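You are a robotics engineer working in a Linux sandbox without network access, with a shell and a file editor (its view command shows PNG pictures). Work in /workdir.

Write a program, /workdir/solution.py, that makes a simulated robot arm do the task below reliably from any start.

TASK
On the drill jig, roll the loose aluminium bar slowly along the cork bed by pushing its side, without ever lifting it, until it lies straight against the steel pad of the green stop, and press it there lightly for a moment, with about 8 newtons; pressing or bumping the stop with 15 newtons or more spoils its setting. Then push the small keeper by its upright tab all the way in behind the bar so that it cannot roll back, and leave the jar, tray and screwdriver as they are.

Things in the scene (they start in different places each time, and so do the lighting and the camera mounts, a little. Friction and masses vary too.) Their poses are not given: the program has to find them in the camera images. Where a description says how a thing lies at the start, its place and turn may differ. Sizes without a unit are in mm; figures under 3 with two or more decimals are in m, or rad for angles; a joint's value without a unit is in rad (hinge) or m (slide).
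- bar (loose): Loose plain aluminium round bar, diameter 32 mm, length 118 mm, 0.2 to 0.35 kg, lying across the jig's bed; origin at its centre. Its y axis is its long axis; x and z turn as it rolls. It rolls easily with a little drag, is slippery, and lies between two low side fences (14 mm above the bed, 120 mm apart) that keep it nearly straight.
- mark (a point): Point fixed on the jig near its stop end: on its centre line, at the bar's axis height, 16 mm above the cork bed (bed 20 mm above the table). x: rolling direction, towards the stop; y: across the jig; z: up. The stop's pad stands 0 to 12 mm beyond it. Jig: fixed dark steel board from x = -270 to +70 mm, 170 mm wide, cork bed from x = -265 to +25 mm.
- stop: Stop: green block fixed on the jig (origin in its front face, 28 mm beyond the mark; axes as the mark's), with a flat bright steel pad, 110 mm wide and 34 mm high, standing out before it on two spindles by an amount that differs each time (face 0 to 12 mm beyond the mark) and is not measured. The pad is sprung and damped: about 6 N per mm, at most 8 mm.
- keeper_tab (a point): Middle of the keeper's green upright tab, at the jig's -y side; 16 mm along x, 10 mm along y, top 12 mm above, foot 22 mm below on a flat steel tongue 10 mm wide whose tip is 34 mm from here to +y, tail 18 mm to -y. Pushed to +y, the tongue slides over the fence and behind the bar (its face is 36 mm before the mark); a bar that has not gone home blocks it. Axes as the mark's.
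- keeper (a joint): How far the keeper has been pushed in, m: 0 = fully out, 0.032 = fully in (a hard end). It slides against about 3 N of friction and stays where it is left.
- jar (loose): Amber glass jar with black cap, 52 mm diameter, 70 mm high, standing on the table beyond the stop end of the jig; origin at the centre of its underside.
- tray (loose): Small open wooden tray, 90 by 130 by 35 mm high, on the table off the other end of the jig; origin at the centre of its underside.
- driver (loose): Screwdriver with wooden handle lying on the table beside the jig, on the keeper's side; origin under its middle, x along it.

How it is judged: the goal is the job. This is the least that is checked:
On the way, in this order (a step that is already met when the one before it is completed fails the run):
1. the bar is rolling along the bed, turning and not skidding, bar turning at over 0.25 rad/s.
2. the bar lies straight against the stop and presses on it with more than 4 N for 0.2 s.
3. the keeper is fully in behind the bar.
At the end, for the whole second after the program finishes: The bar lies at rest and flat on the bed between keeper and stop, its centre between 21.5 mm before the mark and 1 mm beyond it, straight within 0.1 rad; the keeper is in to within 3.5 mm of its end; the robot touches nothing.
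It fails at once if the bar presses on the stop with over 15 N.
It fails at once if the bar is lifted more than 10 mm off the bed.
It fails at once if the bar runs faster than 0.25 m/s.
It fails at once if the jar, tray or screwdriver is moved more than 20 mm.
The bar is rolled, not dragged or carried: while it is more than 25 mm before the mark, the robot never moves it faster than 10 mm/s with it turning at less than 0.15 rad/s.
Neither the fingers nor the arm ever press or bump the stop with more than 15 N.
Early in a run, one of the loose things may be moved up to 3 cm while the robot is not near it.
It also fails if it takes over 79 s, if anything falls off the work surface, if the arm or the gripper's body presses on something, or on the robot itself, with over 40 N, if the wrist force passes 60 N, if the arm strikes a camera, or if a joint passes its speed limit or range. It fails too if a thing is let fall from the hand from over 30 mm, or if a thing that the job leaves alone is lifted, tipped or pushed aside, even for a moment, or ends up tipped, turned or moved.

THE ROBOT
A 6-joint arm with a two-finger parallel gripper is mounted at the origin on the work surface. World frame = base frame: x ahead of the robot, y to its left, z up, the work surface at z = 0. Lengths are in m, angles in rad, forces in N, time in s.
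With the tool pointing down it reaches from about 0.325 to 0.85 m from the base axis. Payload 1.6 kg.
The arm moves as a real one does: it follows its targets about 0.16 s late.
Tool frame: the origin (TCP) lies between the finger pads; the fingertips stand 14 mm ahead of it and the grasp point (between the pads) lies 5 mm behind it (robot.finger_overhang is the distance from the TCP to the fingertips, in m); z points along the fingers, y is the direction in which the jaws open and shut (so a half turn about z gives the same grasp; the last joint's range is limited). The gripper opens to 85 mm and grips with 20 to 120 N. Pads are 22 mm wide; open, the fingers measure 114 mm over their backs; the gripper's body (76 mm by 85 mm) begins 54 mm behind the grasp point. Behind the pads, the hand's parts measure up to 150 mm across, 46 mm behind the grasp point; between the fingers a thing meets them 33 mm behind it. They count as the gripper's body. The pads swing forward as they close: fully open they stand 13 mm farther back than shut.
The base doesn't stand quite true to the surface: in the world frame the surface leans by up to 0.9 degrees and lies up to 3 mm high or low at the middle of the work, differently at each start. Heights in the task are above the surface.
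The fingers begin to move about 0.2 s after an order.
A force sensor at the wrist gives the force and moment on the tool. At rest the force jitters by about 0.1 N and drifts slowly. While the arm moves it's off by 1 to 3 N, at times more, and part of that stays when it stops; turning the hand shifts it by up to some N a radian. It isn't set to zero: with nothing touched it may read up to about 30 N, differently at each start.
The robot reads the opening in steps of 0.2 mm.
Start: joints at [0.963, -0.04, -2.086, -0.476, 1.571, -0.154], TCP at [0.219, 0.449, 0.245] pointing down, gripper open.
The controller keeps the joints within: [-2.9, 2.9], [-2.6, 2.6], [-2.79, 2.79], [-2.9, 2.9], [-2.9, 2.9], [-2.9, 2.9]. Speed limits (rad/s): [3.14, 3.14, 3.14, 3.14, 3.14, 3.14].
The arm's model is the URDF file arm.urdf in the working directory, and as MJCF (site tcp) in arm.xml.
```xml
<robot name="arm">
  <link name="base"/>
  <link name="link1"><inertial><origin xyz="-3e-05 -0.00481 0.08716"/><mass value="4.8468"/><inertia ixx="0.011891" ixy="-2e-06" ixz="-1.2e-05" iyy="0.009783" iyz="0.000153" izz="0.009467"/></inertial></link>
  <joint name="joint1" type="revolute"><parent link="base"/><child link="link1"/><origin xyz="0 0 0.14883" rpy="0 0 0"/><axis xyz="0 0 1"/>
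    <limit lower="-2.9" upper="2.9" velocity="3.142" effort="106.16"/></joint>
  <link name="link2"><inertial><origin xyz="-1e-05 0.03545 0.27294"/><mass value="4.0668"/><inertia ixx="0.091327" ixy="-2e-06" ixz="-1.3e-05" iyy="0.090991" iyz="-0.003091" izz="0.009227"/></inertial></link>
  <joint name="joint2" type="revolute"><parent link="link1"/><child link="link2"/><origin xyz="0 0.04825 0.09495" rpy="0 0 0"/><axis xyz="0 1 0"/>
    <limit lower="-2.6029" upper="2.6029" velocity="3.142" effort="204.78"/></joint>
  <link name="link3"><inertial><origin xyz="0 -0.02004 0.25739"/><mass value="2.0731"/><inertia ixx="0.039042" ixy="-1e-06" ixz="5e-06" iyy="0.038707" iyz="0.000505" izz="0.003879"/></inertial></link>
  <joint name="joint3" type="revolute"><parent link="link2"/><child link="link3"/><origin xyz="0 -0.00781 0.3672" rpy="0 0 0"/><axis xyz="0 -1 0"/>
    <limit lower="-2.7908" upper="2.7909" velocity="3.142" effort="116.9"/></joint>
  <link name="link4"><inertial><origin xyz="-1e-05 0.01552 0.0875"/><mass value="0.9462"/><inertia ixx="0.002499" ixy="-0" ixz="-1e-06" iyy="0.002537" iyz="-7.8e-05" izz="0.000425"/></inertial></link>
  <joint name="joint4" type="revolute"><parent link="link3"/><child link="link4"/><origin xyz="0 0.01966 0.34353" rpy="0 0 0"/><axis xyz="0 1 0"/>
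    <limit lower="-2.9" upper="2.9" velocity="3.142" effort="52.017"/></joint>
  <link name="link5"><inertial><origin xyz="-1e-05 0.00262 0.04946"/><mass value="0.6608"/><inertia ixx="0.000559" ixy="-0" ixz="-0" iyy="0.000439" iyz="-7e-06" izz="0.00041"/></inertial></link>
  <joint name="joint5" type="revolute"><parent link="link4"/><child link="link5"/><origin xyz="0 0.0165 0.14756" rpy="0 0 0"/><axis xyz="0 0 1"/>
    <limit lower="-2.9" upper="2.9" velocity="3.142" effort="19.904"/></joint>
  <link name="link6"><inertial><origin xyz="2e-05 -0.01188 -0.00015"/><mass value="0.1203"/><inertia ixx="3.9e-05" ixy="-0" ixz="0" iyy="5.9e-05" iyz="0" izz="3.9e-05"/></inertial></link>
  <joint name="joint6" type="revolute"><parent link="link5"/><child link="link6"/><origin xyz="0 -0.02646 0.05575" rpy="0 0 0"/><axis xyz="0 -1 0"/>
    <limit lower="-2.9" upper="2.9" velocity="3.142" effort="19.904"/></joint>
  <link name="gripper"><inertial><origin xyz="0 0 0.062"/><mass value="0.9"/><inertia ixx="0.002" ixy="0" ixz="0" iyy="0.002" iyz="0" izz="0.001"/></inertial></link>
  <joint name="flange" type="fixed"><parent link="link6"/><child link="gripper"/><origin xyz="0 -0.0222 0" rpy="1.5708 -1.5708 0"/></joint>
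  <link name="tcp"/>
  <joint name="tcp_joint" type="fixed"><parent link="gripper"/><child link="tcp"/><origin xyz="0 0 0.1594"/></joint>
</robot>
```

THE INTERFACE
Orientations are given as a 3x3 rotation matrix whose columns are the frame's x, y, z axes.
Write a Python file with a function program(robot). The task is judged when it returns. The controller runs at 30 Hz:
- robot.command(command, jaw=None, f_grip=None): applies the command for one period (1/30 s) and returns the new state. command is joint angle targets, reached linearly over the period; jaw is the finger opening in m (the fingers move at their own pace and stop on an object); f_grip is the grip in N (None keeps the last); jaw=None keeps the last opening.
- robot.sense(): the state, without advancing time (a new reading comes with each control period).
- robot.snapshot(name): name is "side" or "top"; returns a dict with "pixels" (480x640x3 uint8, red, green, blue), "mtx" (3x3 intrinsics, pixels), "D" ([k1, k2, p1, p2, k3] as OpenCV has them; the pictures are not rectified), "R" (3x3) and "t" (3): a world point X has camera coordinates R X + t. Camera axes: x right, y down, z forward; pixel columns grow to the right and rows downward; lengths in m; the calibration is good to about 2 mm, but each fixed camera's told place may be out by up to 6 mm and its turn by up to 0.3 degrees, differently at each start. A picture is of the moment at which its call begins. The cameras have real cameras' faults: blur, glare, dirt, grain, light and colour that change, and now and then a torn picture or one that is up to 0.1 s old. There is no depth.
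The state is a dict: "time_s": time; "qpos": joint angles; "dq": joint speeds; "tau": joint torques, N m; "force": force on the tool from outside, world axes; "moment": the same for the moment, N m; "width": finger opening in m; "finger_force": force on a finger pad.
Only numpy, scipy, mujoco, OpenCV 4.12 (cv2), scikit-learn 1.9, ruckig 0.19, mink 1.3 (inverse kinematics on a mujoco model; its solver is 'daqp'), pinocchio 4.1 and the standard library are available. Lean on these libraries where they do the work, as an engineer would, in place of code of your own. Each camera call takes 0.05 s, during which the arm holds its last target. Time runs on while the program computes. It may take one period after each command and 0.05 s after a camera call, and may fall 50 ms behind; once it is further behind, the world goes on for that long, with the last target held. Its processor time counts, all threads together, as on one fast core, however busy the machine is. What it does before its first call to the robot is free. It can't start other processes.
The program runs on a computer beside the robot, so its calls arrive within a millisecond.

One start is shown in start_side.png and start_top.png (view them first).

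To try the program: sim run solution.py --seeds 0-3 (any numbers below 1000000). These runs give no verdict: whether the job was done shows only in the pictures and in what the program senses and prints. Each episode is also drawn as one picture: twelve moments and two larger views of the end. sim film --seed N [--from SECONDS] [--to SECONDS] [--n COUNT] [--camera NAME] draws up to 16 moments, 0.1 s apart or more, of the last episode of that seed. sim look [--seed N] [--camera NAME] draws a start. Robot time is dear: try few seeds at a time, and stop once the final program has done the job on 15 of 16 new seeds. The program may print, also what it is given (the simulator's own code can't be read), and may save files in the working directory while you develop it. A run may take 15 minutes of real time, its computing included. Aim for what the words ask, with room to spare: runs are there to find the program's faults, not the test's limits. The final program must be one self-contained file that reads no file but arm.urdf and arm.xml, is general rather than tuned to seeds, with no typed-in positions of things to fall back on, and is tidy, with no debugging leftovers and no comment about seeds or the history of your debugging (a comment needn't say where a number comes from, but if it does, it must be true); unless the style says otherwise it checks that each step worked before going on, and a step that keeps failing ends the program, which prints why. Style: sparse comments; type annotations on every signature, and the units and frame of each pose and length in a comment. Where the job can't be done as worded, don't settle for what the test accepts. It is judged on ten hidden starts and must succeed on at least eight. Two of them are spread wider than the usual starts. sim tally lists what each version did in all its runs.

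View /workdir/start_side.png

View /workdir/start_top.png

```bash
cd /workdir; ls -la; cat arm.xml; sim --help; nproc
```

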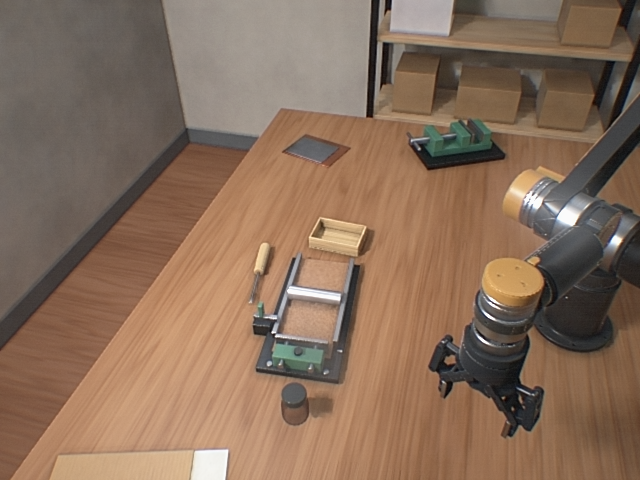

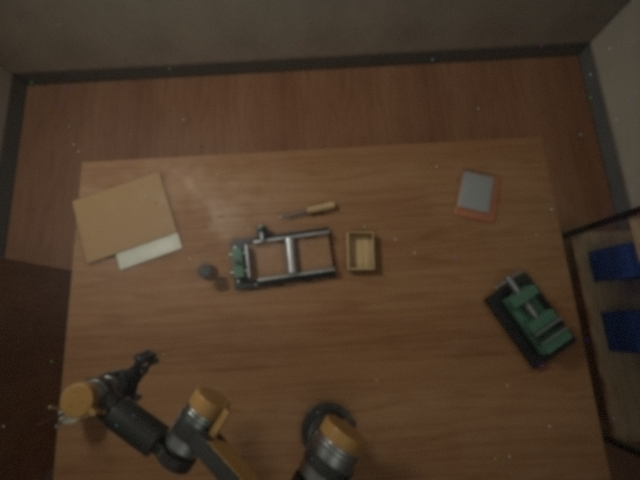

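```text
total 732
drwxr-xr-x  3 agent agent   4096 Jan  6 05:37 .
drwxr-xr-x 23 root  root    4096 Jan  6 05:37 ..
-rw-r--r--  1 agent agent   3058 Jan  1  1970 arm.urdf
-rw-r--r--  1 agent agent   2099 Jan  1  1970 arm.xml
drwxr-xr-x  2 agent agent   4096 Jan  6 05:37 pics
-rw-r--r--  1 agent agent 387098 Jan  1  1970 start_side.png
-rw-r--r--  1 agent agent 337442 Jan  1  1970 start_top.png
<mujoco model="arm">
  <compiler angle="radian" eulerseq="XYZ"/>
  <worldbody>
    <body name="link1" pos="0 0 0.14883" euler="0 0 0">
      <joint name="joint1" axis="0 0 1" range="-2.9 2.9" armature="0.575"/>
      <inertial pos="-3e-05 -0.00481 0.08716" mass="4.8468" fullinertia="0.011891 0.009783 0.009467 -2e-06 -1.2e-05 0.000153"/>
      <body name="link2" pos="0 0.04825 0.09495" euler="0 0 0">
        <joint name="joint2" axis="0 1 0" range="-2.6029 2.6029" armature="0.982"/>
        <inertial pos="-1e-05 0.03545 0.27294" mass="4.0668" fullinertia="0.091327 0.090991 0.009227 -2e-06 -1.3e-05 -0.003091"/>
        <body name="link3" pos="0 -0.00781 0.3672" euler="0 0 0">
          <joint name="joint3" axis="0 -1 0" range="-2.7908 2.7909" armature="0.412"/>
          <inertial pos="0 -0.02004 0.25739" mass="2.0731" fullinertia="0.039042 0.038707 0.003879 -1e-06 5e-06 0.000505"/>
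          <body name="link4" pos="0 0.01966 0.34353" euler="0 0 0">
            <joint name="joint4" axis="0 1 0" range="-2.9 2.9" armature="0.0703"/>
            <inertial pos="-1e-05 0.01552 0.0875" mass="0.9462" fullinertia="0.002499 0.002537 0.000425 -0 -1e-06 -7.8e-05"/>
            <body name="link5" pos="0 0.0165 0.14756" euler="0 0 0">
              <joint name="joint5" axis="0 0 1" range="-2.9 2.9" armature="0.0204"/>
              <inertial pos="-1e-05 0.00262 0.04946" mass="0.6608" fullinertia="0.000559 0.000439 0.00041 -0 -0 -7e-06"/>
              <body name="link6" pos="0 -0.02646 0.05575" euler="0 0 0">
                <joint name="joint6" axis="0 -1 0" range="-2.9 2.9" armature="0.0141"/>
                <inertial pos="2e-05 -0.01188 -0.00015" mass="0.1203" fullinertia="3.9e-05 5.9e-05 3.9e-05 -0 0 0"/>
                <body name="gripper" pos="0 -0.0222 0" euler="1.5708 -1.5708 0">
                  <inertial pos="0 0 0.062" mass="0.9" diaginertia="0.002 0.002 0.001"/>
                  <site name="tcp" pos="0 0 0.1594"/>
                </body>
              </body>
            </body>
          </body>
        </body>
      </body>
    </body>
  </worldbody>
</mujoco>usage: sim [-h] {run,look,film,tally} ...

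positional arguments:
  {run,look,film,tally}

options:
  -h, --help            show this help message and exit
4
```

```bash
cd /workdir; for c in run look film tally; do sim $c --help; done; ls pics; sim tally; python -c "import matplotlib; print(matplotlib.__version__)"
```

```text
usage: sim run [-h] [--seeds SEEDS] [--film] program

positional arguments:
  program

options:
  -h, --help     show this help message and exit
  --seeds SEEDS
  --film
usage: sim look [-h] [--seed SEED] [--camera CAMERA]

options:
  -h, --help       show this help message and exit
  --seed SEED
  --camera CAMERA
usage: sim film [-h] [--seed SEED] [--from START] [--to STOP] [--n N]
                [--camera CAMERA]

options:
  -h, --help       show this help message and exit
  --seed SEED
  --from START
  --to STOP
  --n N
  --camera CAMERA
usage: sim tally [-h] [program]

positional arguments:
  program

options:
  -h, --help  show this help message and exit
no runs yet
Traceback (most recent call last):
  File "<string>", line 1, in <module>
    import matplotlib; print(matplotlib.__version__)
    ^^^^^^^^^^^^^^^^^
ModuleNotFoundError: No module named 'matplotlib'
```

```bash
cd /workdir; mkdir -p dev data; cat > dev/grab.py <<'E'
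import pickle, os, numpy as np
def program(robot):
    out={'side':[], 'top':[]}
    for i in range(4):
        for n in out: out[n].append(robot.snapshot(n))
    k=int(out['top'][0]['pixels'].sum())
    pickle.dump(out, open(f'/workdir/data/g{k}.pkl','wb'))
    print(k, robot.sense(), robot.finger_overhang)
    for n in out:
        s=out[n][0]; print(n, s['mtx'], s['D'], -np.array(s['R']).T@s['t'])
E
time sim run dev/grab.py --seeds 0-11 | head -120; ls data pics
```

```text
seed 0: ran (1.7 s)
  peaks (forces smoothed over 0.04 s; joint_speed as a share of its limit): {'wrist_N': 0.01, 'joint_speed': 0.0}
  printed:
    99255767 {'time_s': 0.4, 'qpos': array([ 0.96396927, -0.03979824, -2.08630903, -0.47338915,  1.57025611,
           -0.15379932]), 'dq': array([-0.00229944,  0.00077786,  0.00021506,  0.0004777 ,  0.00212222,
           -0.00053232]), 'tau': array([-3.02392607e-02, -2.01326534e+01,  1.96238798e+01, -4.23854744e+00,
            1.83564650e-03, -1.12127744e-02]), 'force': array([  6.57502502,  12.62098003, -21.08627917]), 'moment': array([ 0.29412989, -0.38094095, -0.13347053]), 'finger_force': 0.0, 'width': 0.08541} 0.014
    side [[537.64   0.   319.5 ]
     [  0.   537.64 239.5 ]
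     [  0.     0.     1.  ]] [0. 0. 0. 0. 0.] [0.29836979 0.9064793  0.88501648]
    top [[348.24         0.         324.16666667]
     [  0.         348.24       243.71333333]
     [  0.           0.           1.        ]] [0. 0. 0. 0. 0.] [ 0.3278622  -0.0469475   1.18931849]
seed 1: ran (1.7 s)
  peaks (forces smoothed over 0.04 s; joint_speed as a share of its limit): {'wrist_N': 0.01, 'joint_speed': 0.0}
  printed:
    66868799 {'time_s': 0.4, 'qpos': array([ 0.96436147, -0.03979819, -2.08870211, -0.47341635,  1.57205139,
           -0.15379917]), 'dq': array([-0.00019051, -0.00120542, -0.00023627, -0.00100849,  0.00107756,
            0.00026838]), 'tau': array([-1.75871226e-01, -1.96606501e+01,  1.66718939e+01, -4.26757456e+00,
           -1.14256280e-01, -1.43826758e-02]), 'force': array([  1.98233676, -12.02108868,  -5.47442154]), 'moment': array([-0.13306746,  0.05154148, -0.15964474]), 'finger_force': 0.0, 'width': 0.08541} 0.014
    side [[537.64   0.   319.5 ]
     [  0.   537.64 239.5 ]
     [  0.     0.     1.  ]] [0. 0. 0. 0. 0.] [0.30876546 0.92889581 0.89116972]
    top [[348.24         0.         324.16666667]
     [  0.         348.24       243.71333333]
     [  0.           0.           1.        ]] [0. 0. 0. 0. 0.] [ 0.32507358 -0.02545082  1.21068181]
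seed 2: ran (1.7 s)
  peaks (forces smoothed over 0.04 s; joint_speed as a share of its limit): {'wrist_N': 0.01, 'joint_speed': 0.0}
  printed:
    63622877 {'time_s': 0.4, 'qpos': array([ 0.96339502, -0.03979769, -2.08630763, -0.47341327,  1.57038169,
           -0.15379952]), 'dq': array([ 0.00021149, -0.00020165,  0.00131306, -0.00126126, -0.00162979,
           -0.00055995]), 'tau': array([ -0.04916925, -20.20018336,  19.72051983,  -4.28376419,
             0.03482285,   0.09549758]), 'force': array([ -0.40582328,  -4.70194518, -18.15079986]), 'moment': array([ 0.18819538,  0.23174741, -0.06586088]), 'finger_force': 0.0, 'width': 0.08541} 0.014
    side [[537.64   0.   319.5 ]
     [  0.   537.64 239.5 ]
     [  0.     0.     1.  ]] [0. 0. 0. 0. 0.] [0.29157284 0.92257544 0.91924745]
    top [[348.24         0.         324.16666667]
     [  0.         348.24       243.71333333]
     [  0.           0.           1.        ]] [0. 0. 0. 0. 0.] [ 0.3182782  -0.02210818  1.21195381]
seed 3: ran (1.7 s)
  peaks (forces smoothed over 0.04 s; joint_speed as a share of its limit): {'wrist_N': 0.01, 'joint_speed': 0.0}
  printed:
    97574035 {'time_s': 0.4, 'qpos': array([ 0.96204043, -0.03979921, -2.08870866, -0.47343663,  1.56902375,
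           -0.15380237]), 'dq': array([ 5.45992197e-05,  3.35769364e-05, -2.11439324e-04, -5.89070558e-04,
            9.77326166e-05,  1.06553460e-03]), 'tau': array([ 2.95844374e-01, -2.01127408e+01,  1.64677699e+01, -4.29172560e+00,
            5.62161710e-02, -3.56294029e-03]), 'force': array([ 5.89414569, -0.08594357,  0.58030282]), 'moment': array([ 0.00667028, -0.08057796, -0.04237654]), 'finger_force': 0.0, 'width': 0.08541} 0.014
    side [[537.64   0.   319.5 ]
     [  0.   537.64 239.5 ]
     [  0.     0.     1.  ]] [0. 0. 0. 0. 0.] [0.26467647 0.93391689 0.87258228]
    top [[348.24         0.         324.16666667]
     [  0.         348.24       243.71333333]
     [  0.           0.           1.        ]] [0. 0. 0. 0. 0.] [ 0.31647879 -0.03151696  1.20805665]
seed 4: ran (1.7 s)
  peaks (forces smoothed over 0.04 s; joint_speed as a share of its limit): {'wrist_N': 0.01, 'joint_speed': 0.0}
  printed:
    75544523 {'time_s': 0.4, 'qpos': array([ 0.96435916, -0.03979824, -2.08630908, -0.47341679,  1.57245845,
           -0.15380024]), 'dq': array([ 0.00032184,  0.00064798,  0.00149383, -0.00035664,  0.00061251,
           -0.00081443]), 'tau': array([ -0.17552654, -19.67567106,  19.76886551,  -4.20989495,
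             0.05931244,  -0.03882473]), 'force': array([-14.81386296,  -1.27787306,  -4.42966133]), 'moment': array([ 0.0100871 ,  0.45794439, -0.17306975]), 'finger_force': 0.0, 'width': 0.08541} 0.014
    side [[537.64   0.   319.5 ]
     [  0.   537.64 239.5 ]
     [  0.     0.     1.  ]] [0. 0. 0. 0. 0.] [0.32132439 0.90341736 0.90608441]
    top [[348.24         0.         324.16666667]
     [  0.         348.24       243.71333333]
     [  0.           0.           1.        ]] [0. 0. 0. 0. 0.] [ 0.32180649 -0.03633515  1.21633272]
seed 5: ran (1.7 s)
  peaks (forces smoothed over 0.04 s; joint_speed as a share of its limit): {'wrist_N': 0.02, 'joint_speed': 0.0}
  printed:
    95739506 {'time_s': 0.4, 'qpos': array([ 0.96435462, -0.03979718, -2.08870077, -0.47341306,  1.57212435,
           -0.15380125]), 'dq': array([ 0.00089187,  0.00149541,  0.00064323,  0.00031818, -0.00057474,
           -0.00045561]), 'tau': array([ 1.55421565e-03, -2.01485678e+01,  1.64242575e+01, -4.19629631e+00,
            5.76806348e-02,  3.15226164e-02]), 'force': array([  2.93779213, -14.86330957,  -2.90095806]), 'moment': array([-0.88971524, -0.2975209 ,  0.61527602]), 'finger_force': 0.0, 'width': 0.08541} 0.014
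    side [[537.64   0.   319.5 ]
     [  0.   537.64 239.5 ]
     [  0.     0.     1.  ]] [0. 0. 0. 0. 0.] [0.28098675 0.91325497 0.90573021]
    top [[348.24         0.         324.16666667]
     [  0.         348.24       243.71333333]
     [  0.           0.           1.        ]] [0. 0. 0. 0. 0.] [ 0.32033384 -0.03004874  1.19809436]
seed 6: ran (1.7 s)
  peaks (forces smoothed over 0.04 s; joint_speed as a share of its limit): {'wrist_N': 0.01, 'joint_speed': 0.0}
  printed:
    76294099 {'time_s': 0.4, 'qpos': array([ 0.9643603 , -0.03979696, -2.08630826, -0.47339036,  1.57159675,
           -0.15379889]), 'dq': array([ 2.75335087e-04, -6.90894675e-04, -5.23516223e-04,  6.69233786e-05,
           -6.34944607e-04,  3.24019958e-05]), 'tau': array([-1.84277331e-01, -1.99014804e+01,  1.97393214e+01, -4.31111975e+00,
           -5.64429110e-03,  3.57439575e-02]), 'force': array([-6.47684575, 16.84148348,  1.8992649 ]), 'moment': array([0.43540677, 0.16479702, 0.04474607]), 'finger_force': 0.0, 'width': 0.08541} 0.014
    side [[537.64   0.   319.5 ]
     [  0.   537.64 239.5 ]
     [  0.     0.     1.  ]] [0. 0. 0. 0. 0.] [0.30782957 0.91207005 0.89534349]
    top [[348.24         0.         324.16666667]
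     [  0.         348.24       243.71333333]
     [  0.           0.           1.        ]] [0. 0. 0. 0. 0.] [ 0.36003664 -0.04374062  1.20583436]
seed 7: ran (1.7 s)
  peaks (forces smoothed over 0.04 s; joint_speed as a share of its limit): {'wrist_N': 0.01, 'joint_speed': 0.0}
  printed:
    94081741 {'time_s': 0.4, 'qpos': array([ 0.96204511, -0.03979904, -2.08870775, -0.47341189,  1.57005583,
           -0.15379934]), 'dq': array([-0.0007957 ,  0.00141627, -0.00101233, -0.00180402,  0.0011883 ,
           -0.00038886]), 'tau': array([  0.06937173, -20.21729602,  16.48063863,  -4.24659863,
             0.03410766,   0.0571016 ]), 'force': array([  3.59272148, -11.80996049,   1.23729632]), 'moment': array([-0.25468429, -0.07362144, -0.00189374]), 'finger_force': 0.0, 'width': 0.08541} 0.014
    side [[537.64   0.   319.5 ]
     [  0.   537.64 239.5 ]
     [  0.     0.     1.  ]] [0. 0. 0. 0. 0.] [0.27337841 0.89860814 0.90561748]
    top [[348.24         0.         324.16666667]
     [  0.         348.24       243.71333333]
     [  0.           0.           1.        ]] [0. 0. 0. 0. 0.] [ 0.29847123 -0.05038627  1.19116824]
seed 8: ran (1.7 s)
  peaks (forces smoothed over 0.04 s; joint_speed as a share of its limit): {'wrist_N': 0.02, 'joint_speed': 0.0}
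  printed:
    34569579 {'time_s': 0.4, 'qpos': array([ 0.96435493, -0.03979915, -2.08870143, -0.47343993,  1.57108699,
           -0.15379914]), 'dq': array([-1.27945920e-03,  4.66901364e-04, -1.95960320e-04, -4.19630072e-04,
            7.81807205e-04, -5.53767119e-05]), 'tau': array([ -0.11316744, -19.73432558,  16.50236348,  -4.27836611,
            -0.04793042,   0.04876446]), 'force': array([-0.19450428,  0.7543194 , 10.58322516]), 'moment': array([-0.08932774,  0.16620168, -0.01309059]), 'finger_force': 0.0, 'width': 0.08541} 0.014
    side [[537.64   0.   319.5 ]
     [  0.   537.64 239.5 ]
     [  0.     0.     1.  ]] [0. 0. 0. 0. 0.] [0.31751003 0.91662781 0.91290287]
    top [[348.24         0.         324.16666667]
     [  0.         348.24       243.71333333]
     [  0.           0.           1.        ]] [0. 0. 0. 0. 0.] [ 0.34828698 -0.01647873  1.20450049]
seed 9: ran (1.7 s)
  peaks (forces smoothed over 0.04 s; joint_speed as a share of its limit): {'wrist_N': 0.01, 'joint_speed': 0.0}
  printed:
data:
g130684962.pkl
g143022745.pkl
g34569579.pkl
g63622877.pkl
g66868799.pkl
g75544523.pkl
g76294099.pkl
g94081741.pkl
g95739506.pkl
g97574035.pkl
g99181733.pkl
g99255767.pkl

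pics:

real	0m19.004s
user	0m0.027s
sys	0m0.004s
```

```bash
cd /workdir; i=0; for f in $(ls -tr data/g*.pkl); do echo $f; done; python - <<'E'
import os,glob
m=[99255767,66868799,63622877,97574035,75544523,95739506,76294099,94081741,34569579]
for i,k in enumerate(m): os.rename(f'data/g{k}.pkl',f'data/s{i:02d}.pkl')
for i,f in enumerate(sorted(glob.glob('data/g*'))): os.rename(f,f'data/s{90+i}.pkl')
E
cat > dev/view.py <<'E'
import pickle,glob,cv2,numpy as np
def ortho(s,img,z,x0,x1,y0,y1,res):
    xs=np.arange(x1,x0,-res); ys=np.arange(y1,y0,-res)
    X,Y=np.meshgrid(xs,ys,indexing='ij')
    P=np.stack([X,Y,np.full_like(X,z)],-1)@np.array(s['R']).T+s['t']
    uv=P@np.array(s['mtx']).T; uv=(uv[...,:2]/uv[...,2:]).astype(np.float32)
    return cv2.remap(img,uv[...,0],uv[...,1],cv2.INTER_CUBIC)
if __name__=='__main__':
  for n in ['top','side']:
    T=[]
    for f in sorted(glob.glob('data/s*.pkl')):
        d=pickle.load(open(f,'rb'))
        img=np.median([s['pixels'] for s in d[n]],0).astype(np.float32)
        o=ortho(d[n][0],img,0.03,0.2,0.9,-0.4,0.4,0.0016)
        T.append(np.clip(o*120/o.mean(),0,255).astype(np.uint8)[...,::-1])
    cv2.imwrite(f'pics/o_{n}.png',np.vstack([np.hstack(T[i:i+4]) for i in (0,4,8)]))
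E
python dev/view.py
```

View /workdir/pics/o_top.png

View /workdir/pics/o_side.png

```text
data/g63622877.pkl
data/g66868799.pkl
data/g97574035.pkl
data/g99255767.pkl
data/g75544523.pkl
data/g76294099.pkl
data/g94081741.pkl
data/g95739506.pkl
data/g34569579.pkl
data/g130684962.pkl
data/g99181733.pkl
data/g143022745.pkl
```

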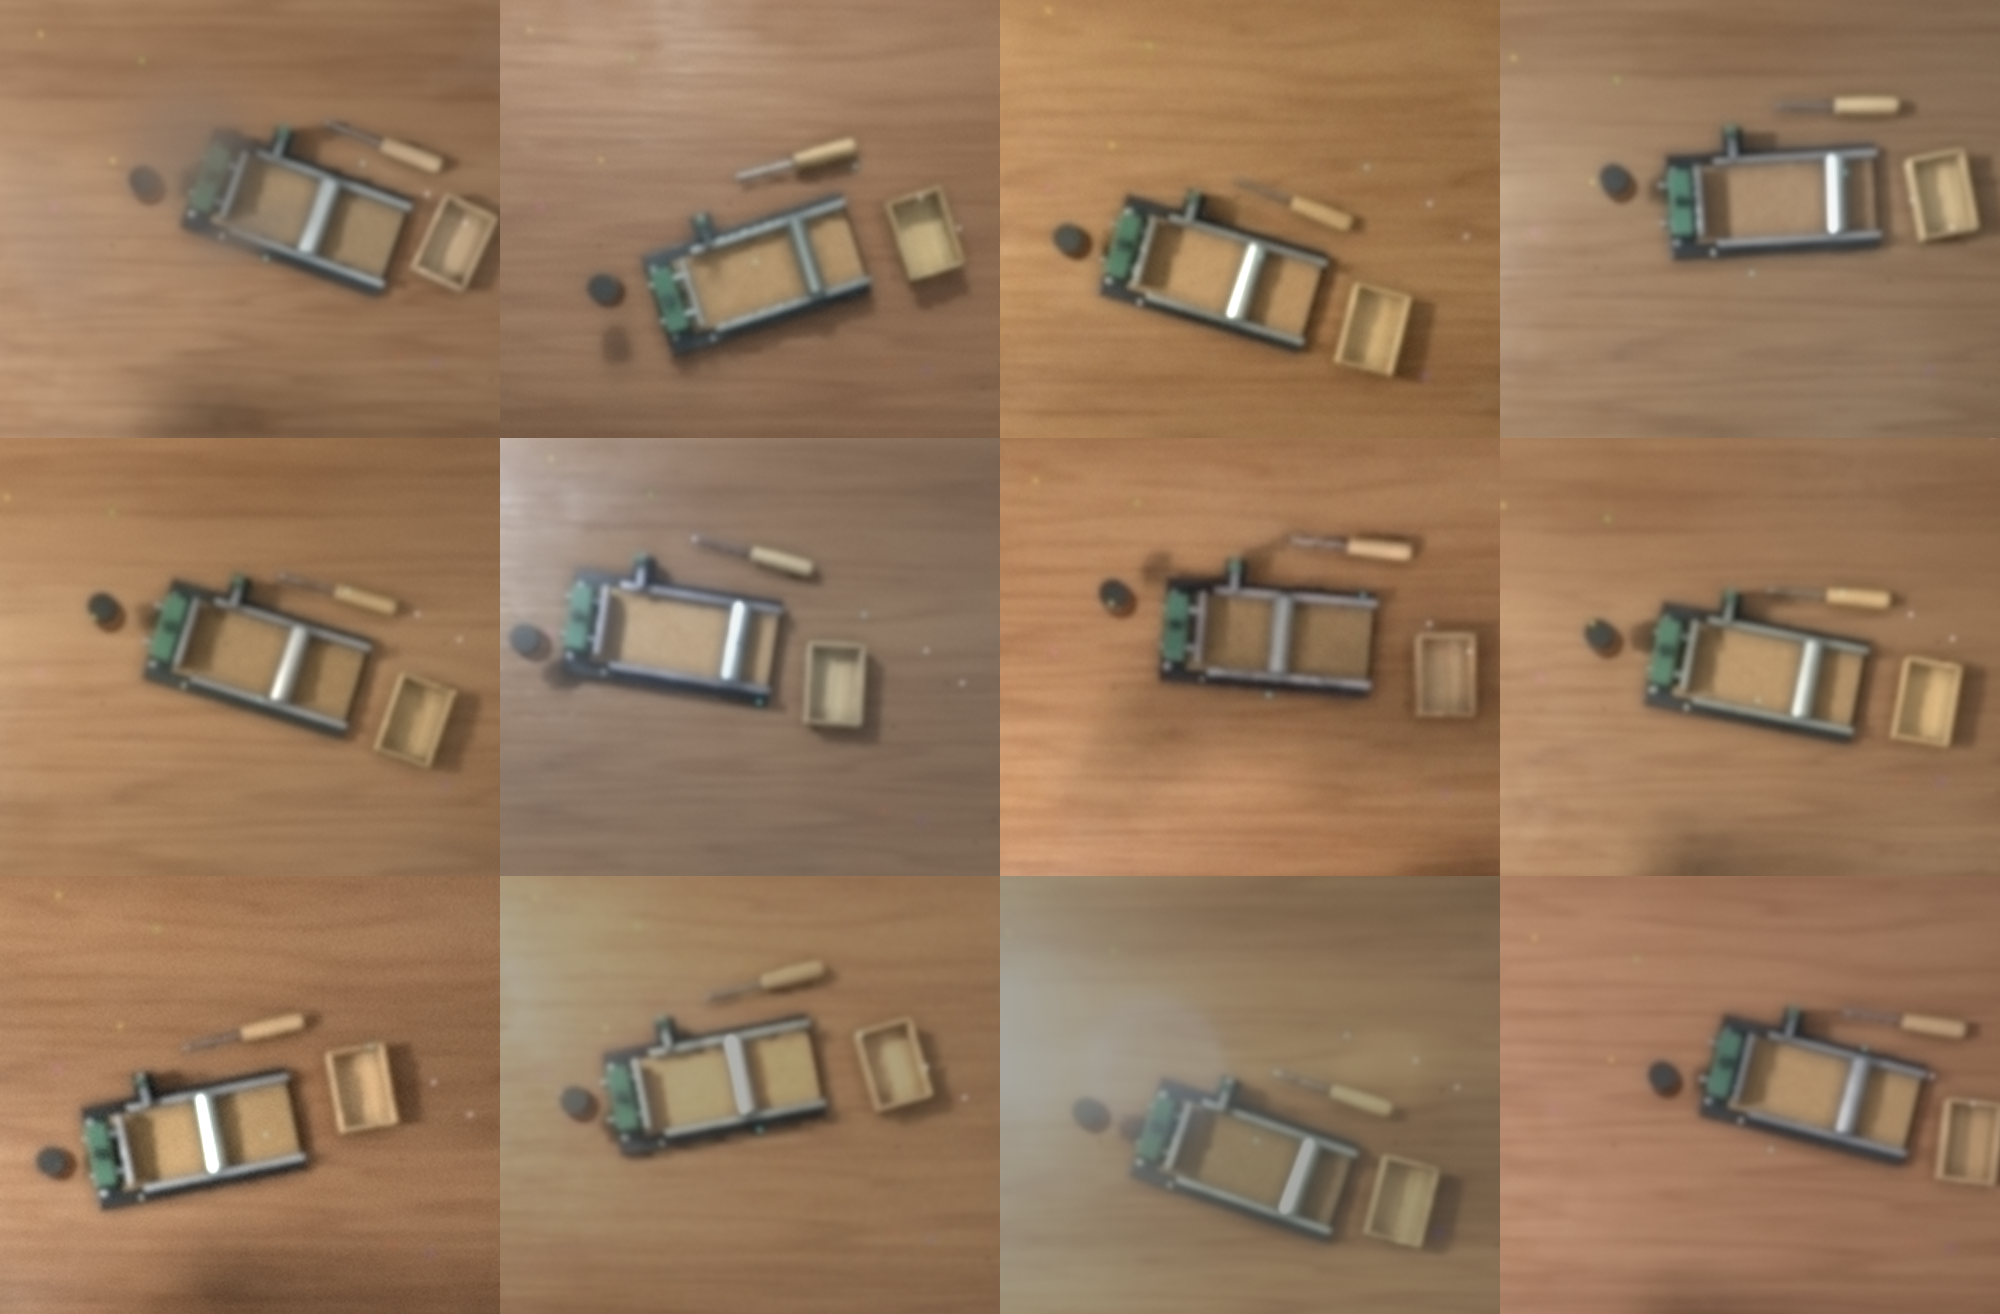

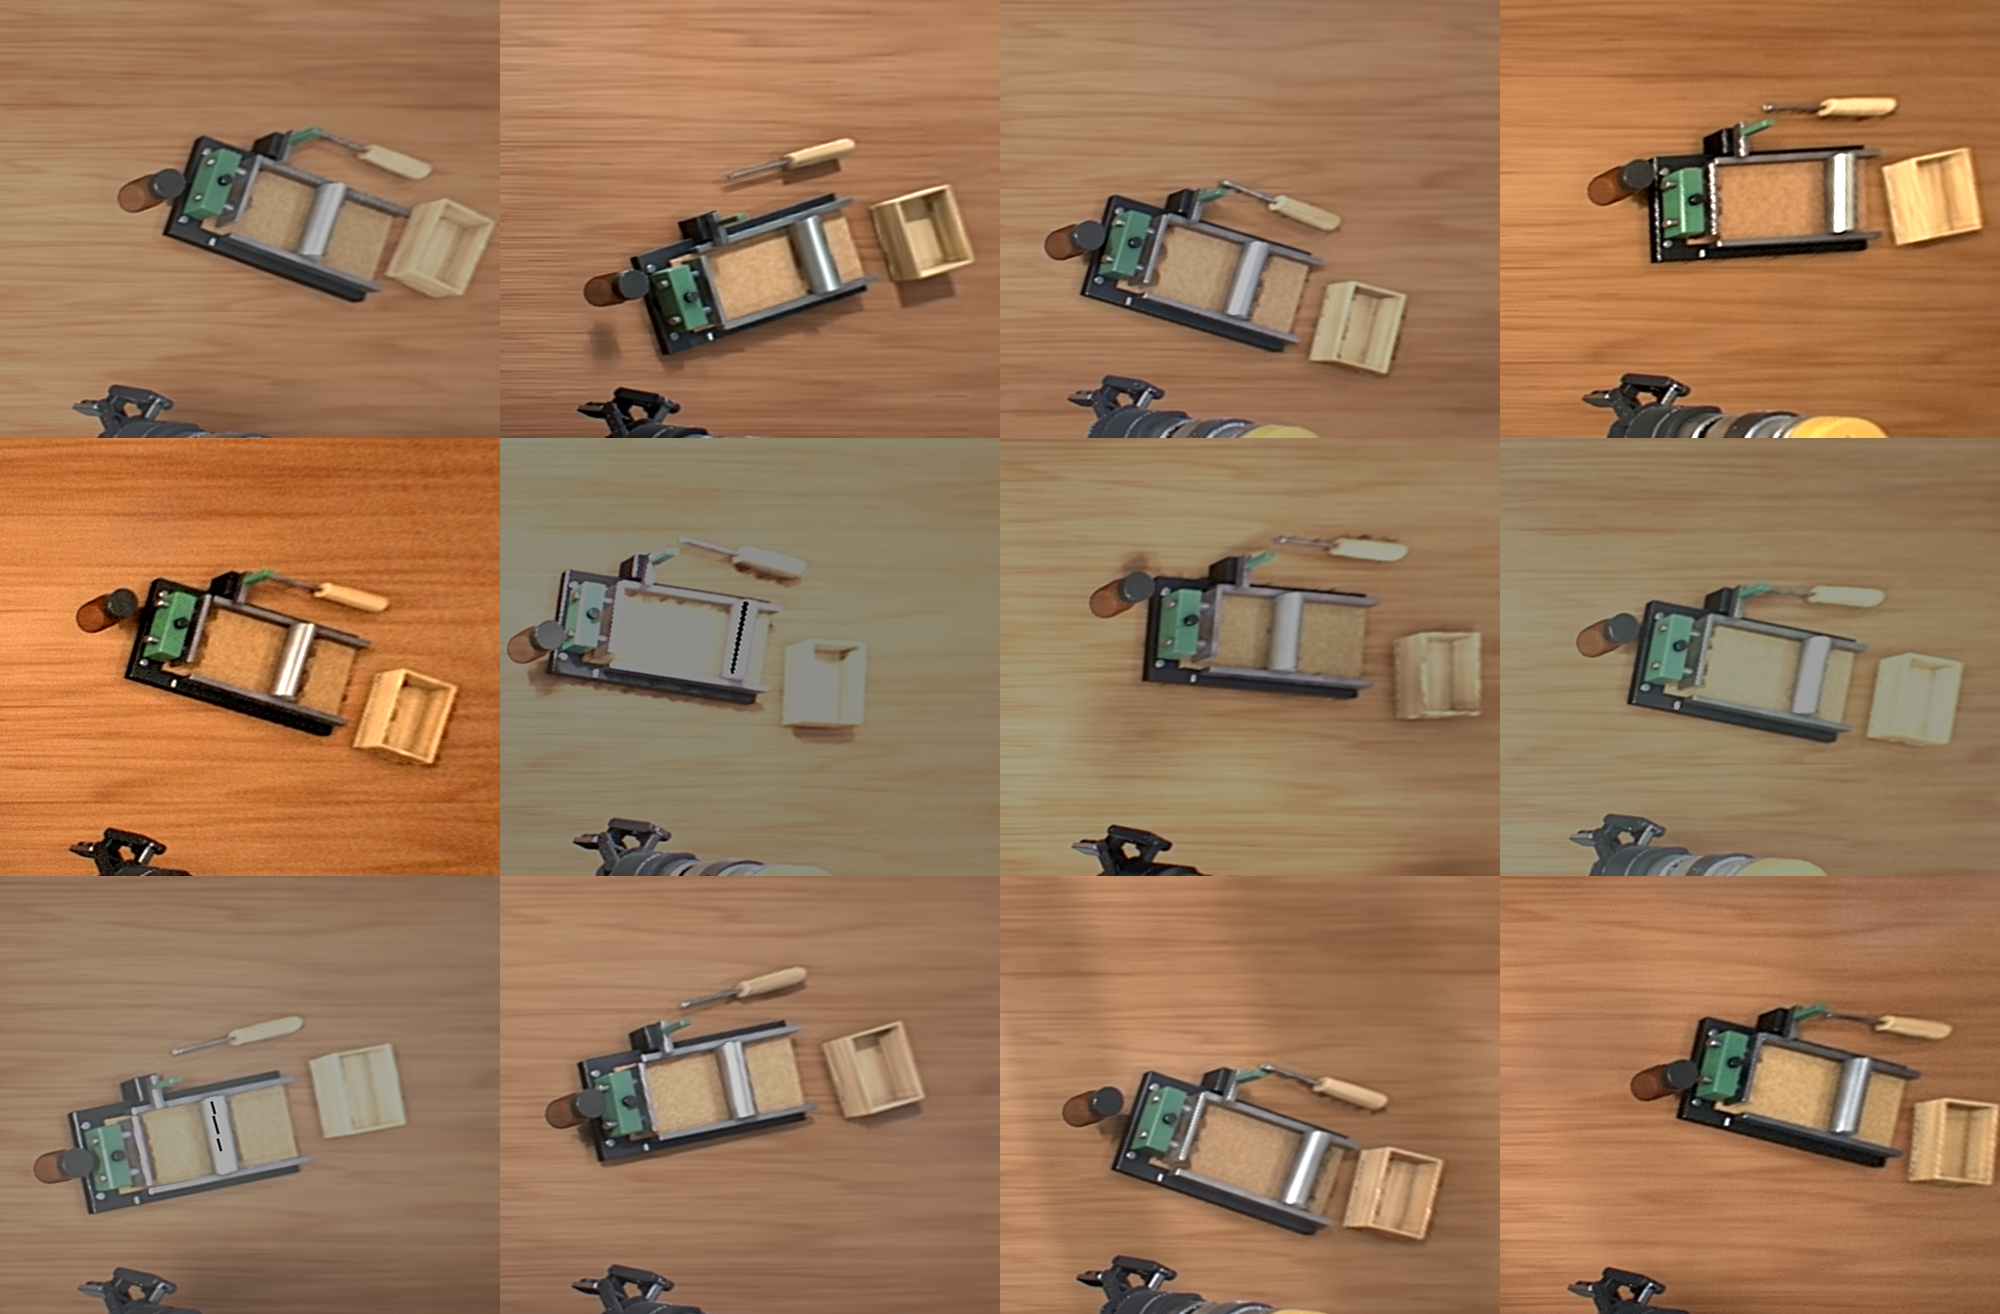

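```bash
cd /workdir; cat > dev/crop.py <<'E'
import pickle,glob,cv2,numpy as np
T=[]
for f,c in [('s01',(0.46,0.0)),('s03',(0.57,-0.03)),('s92',(0.55,-0.1)),('s90',(0.56,0.06))]:
    d=pickle.load(open(f'data/{f}.pkl','rb')); s=d['side'][0]
    img=np.mean([s['pixels'] for s in d['side']],0).astype(np.uint8)
    p=s['mtx']@(s['R']@np.array([*c,0.03])+s['t']); u,v=(p[:2]/p[2]).astype(int)
    T.append(cv2.resize(img[v-75:v+85,u-90:u+80,::-1],None,fx=5.5,fy=5.5,interpolation=cv2.INTER_CUBIC))
cv2.imwrite('pics/c.png',np.vstack([np.hstack(T[:2]),np.hstack(T[2:])]))
E
python dev/crop.py; sim look --seed 1; sim look --seed 1 --camera foo; ls pics
```

View /workdir/pics/c.png

```text
picture: /workdir/pics/look_1.png
c.png
look_1.png
o_side.png
o_top.png
refused: cameras: side, top
```

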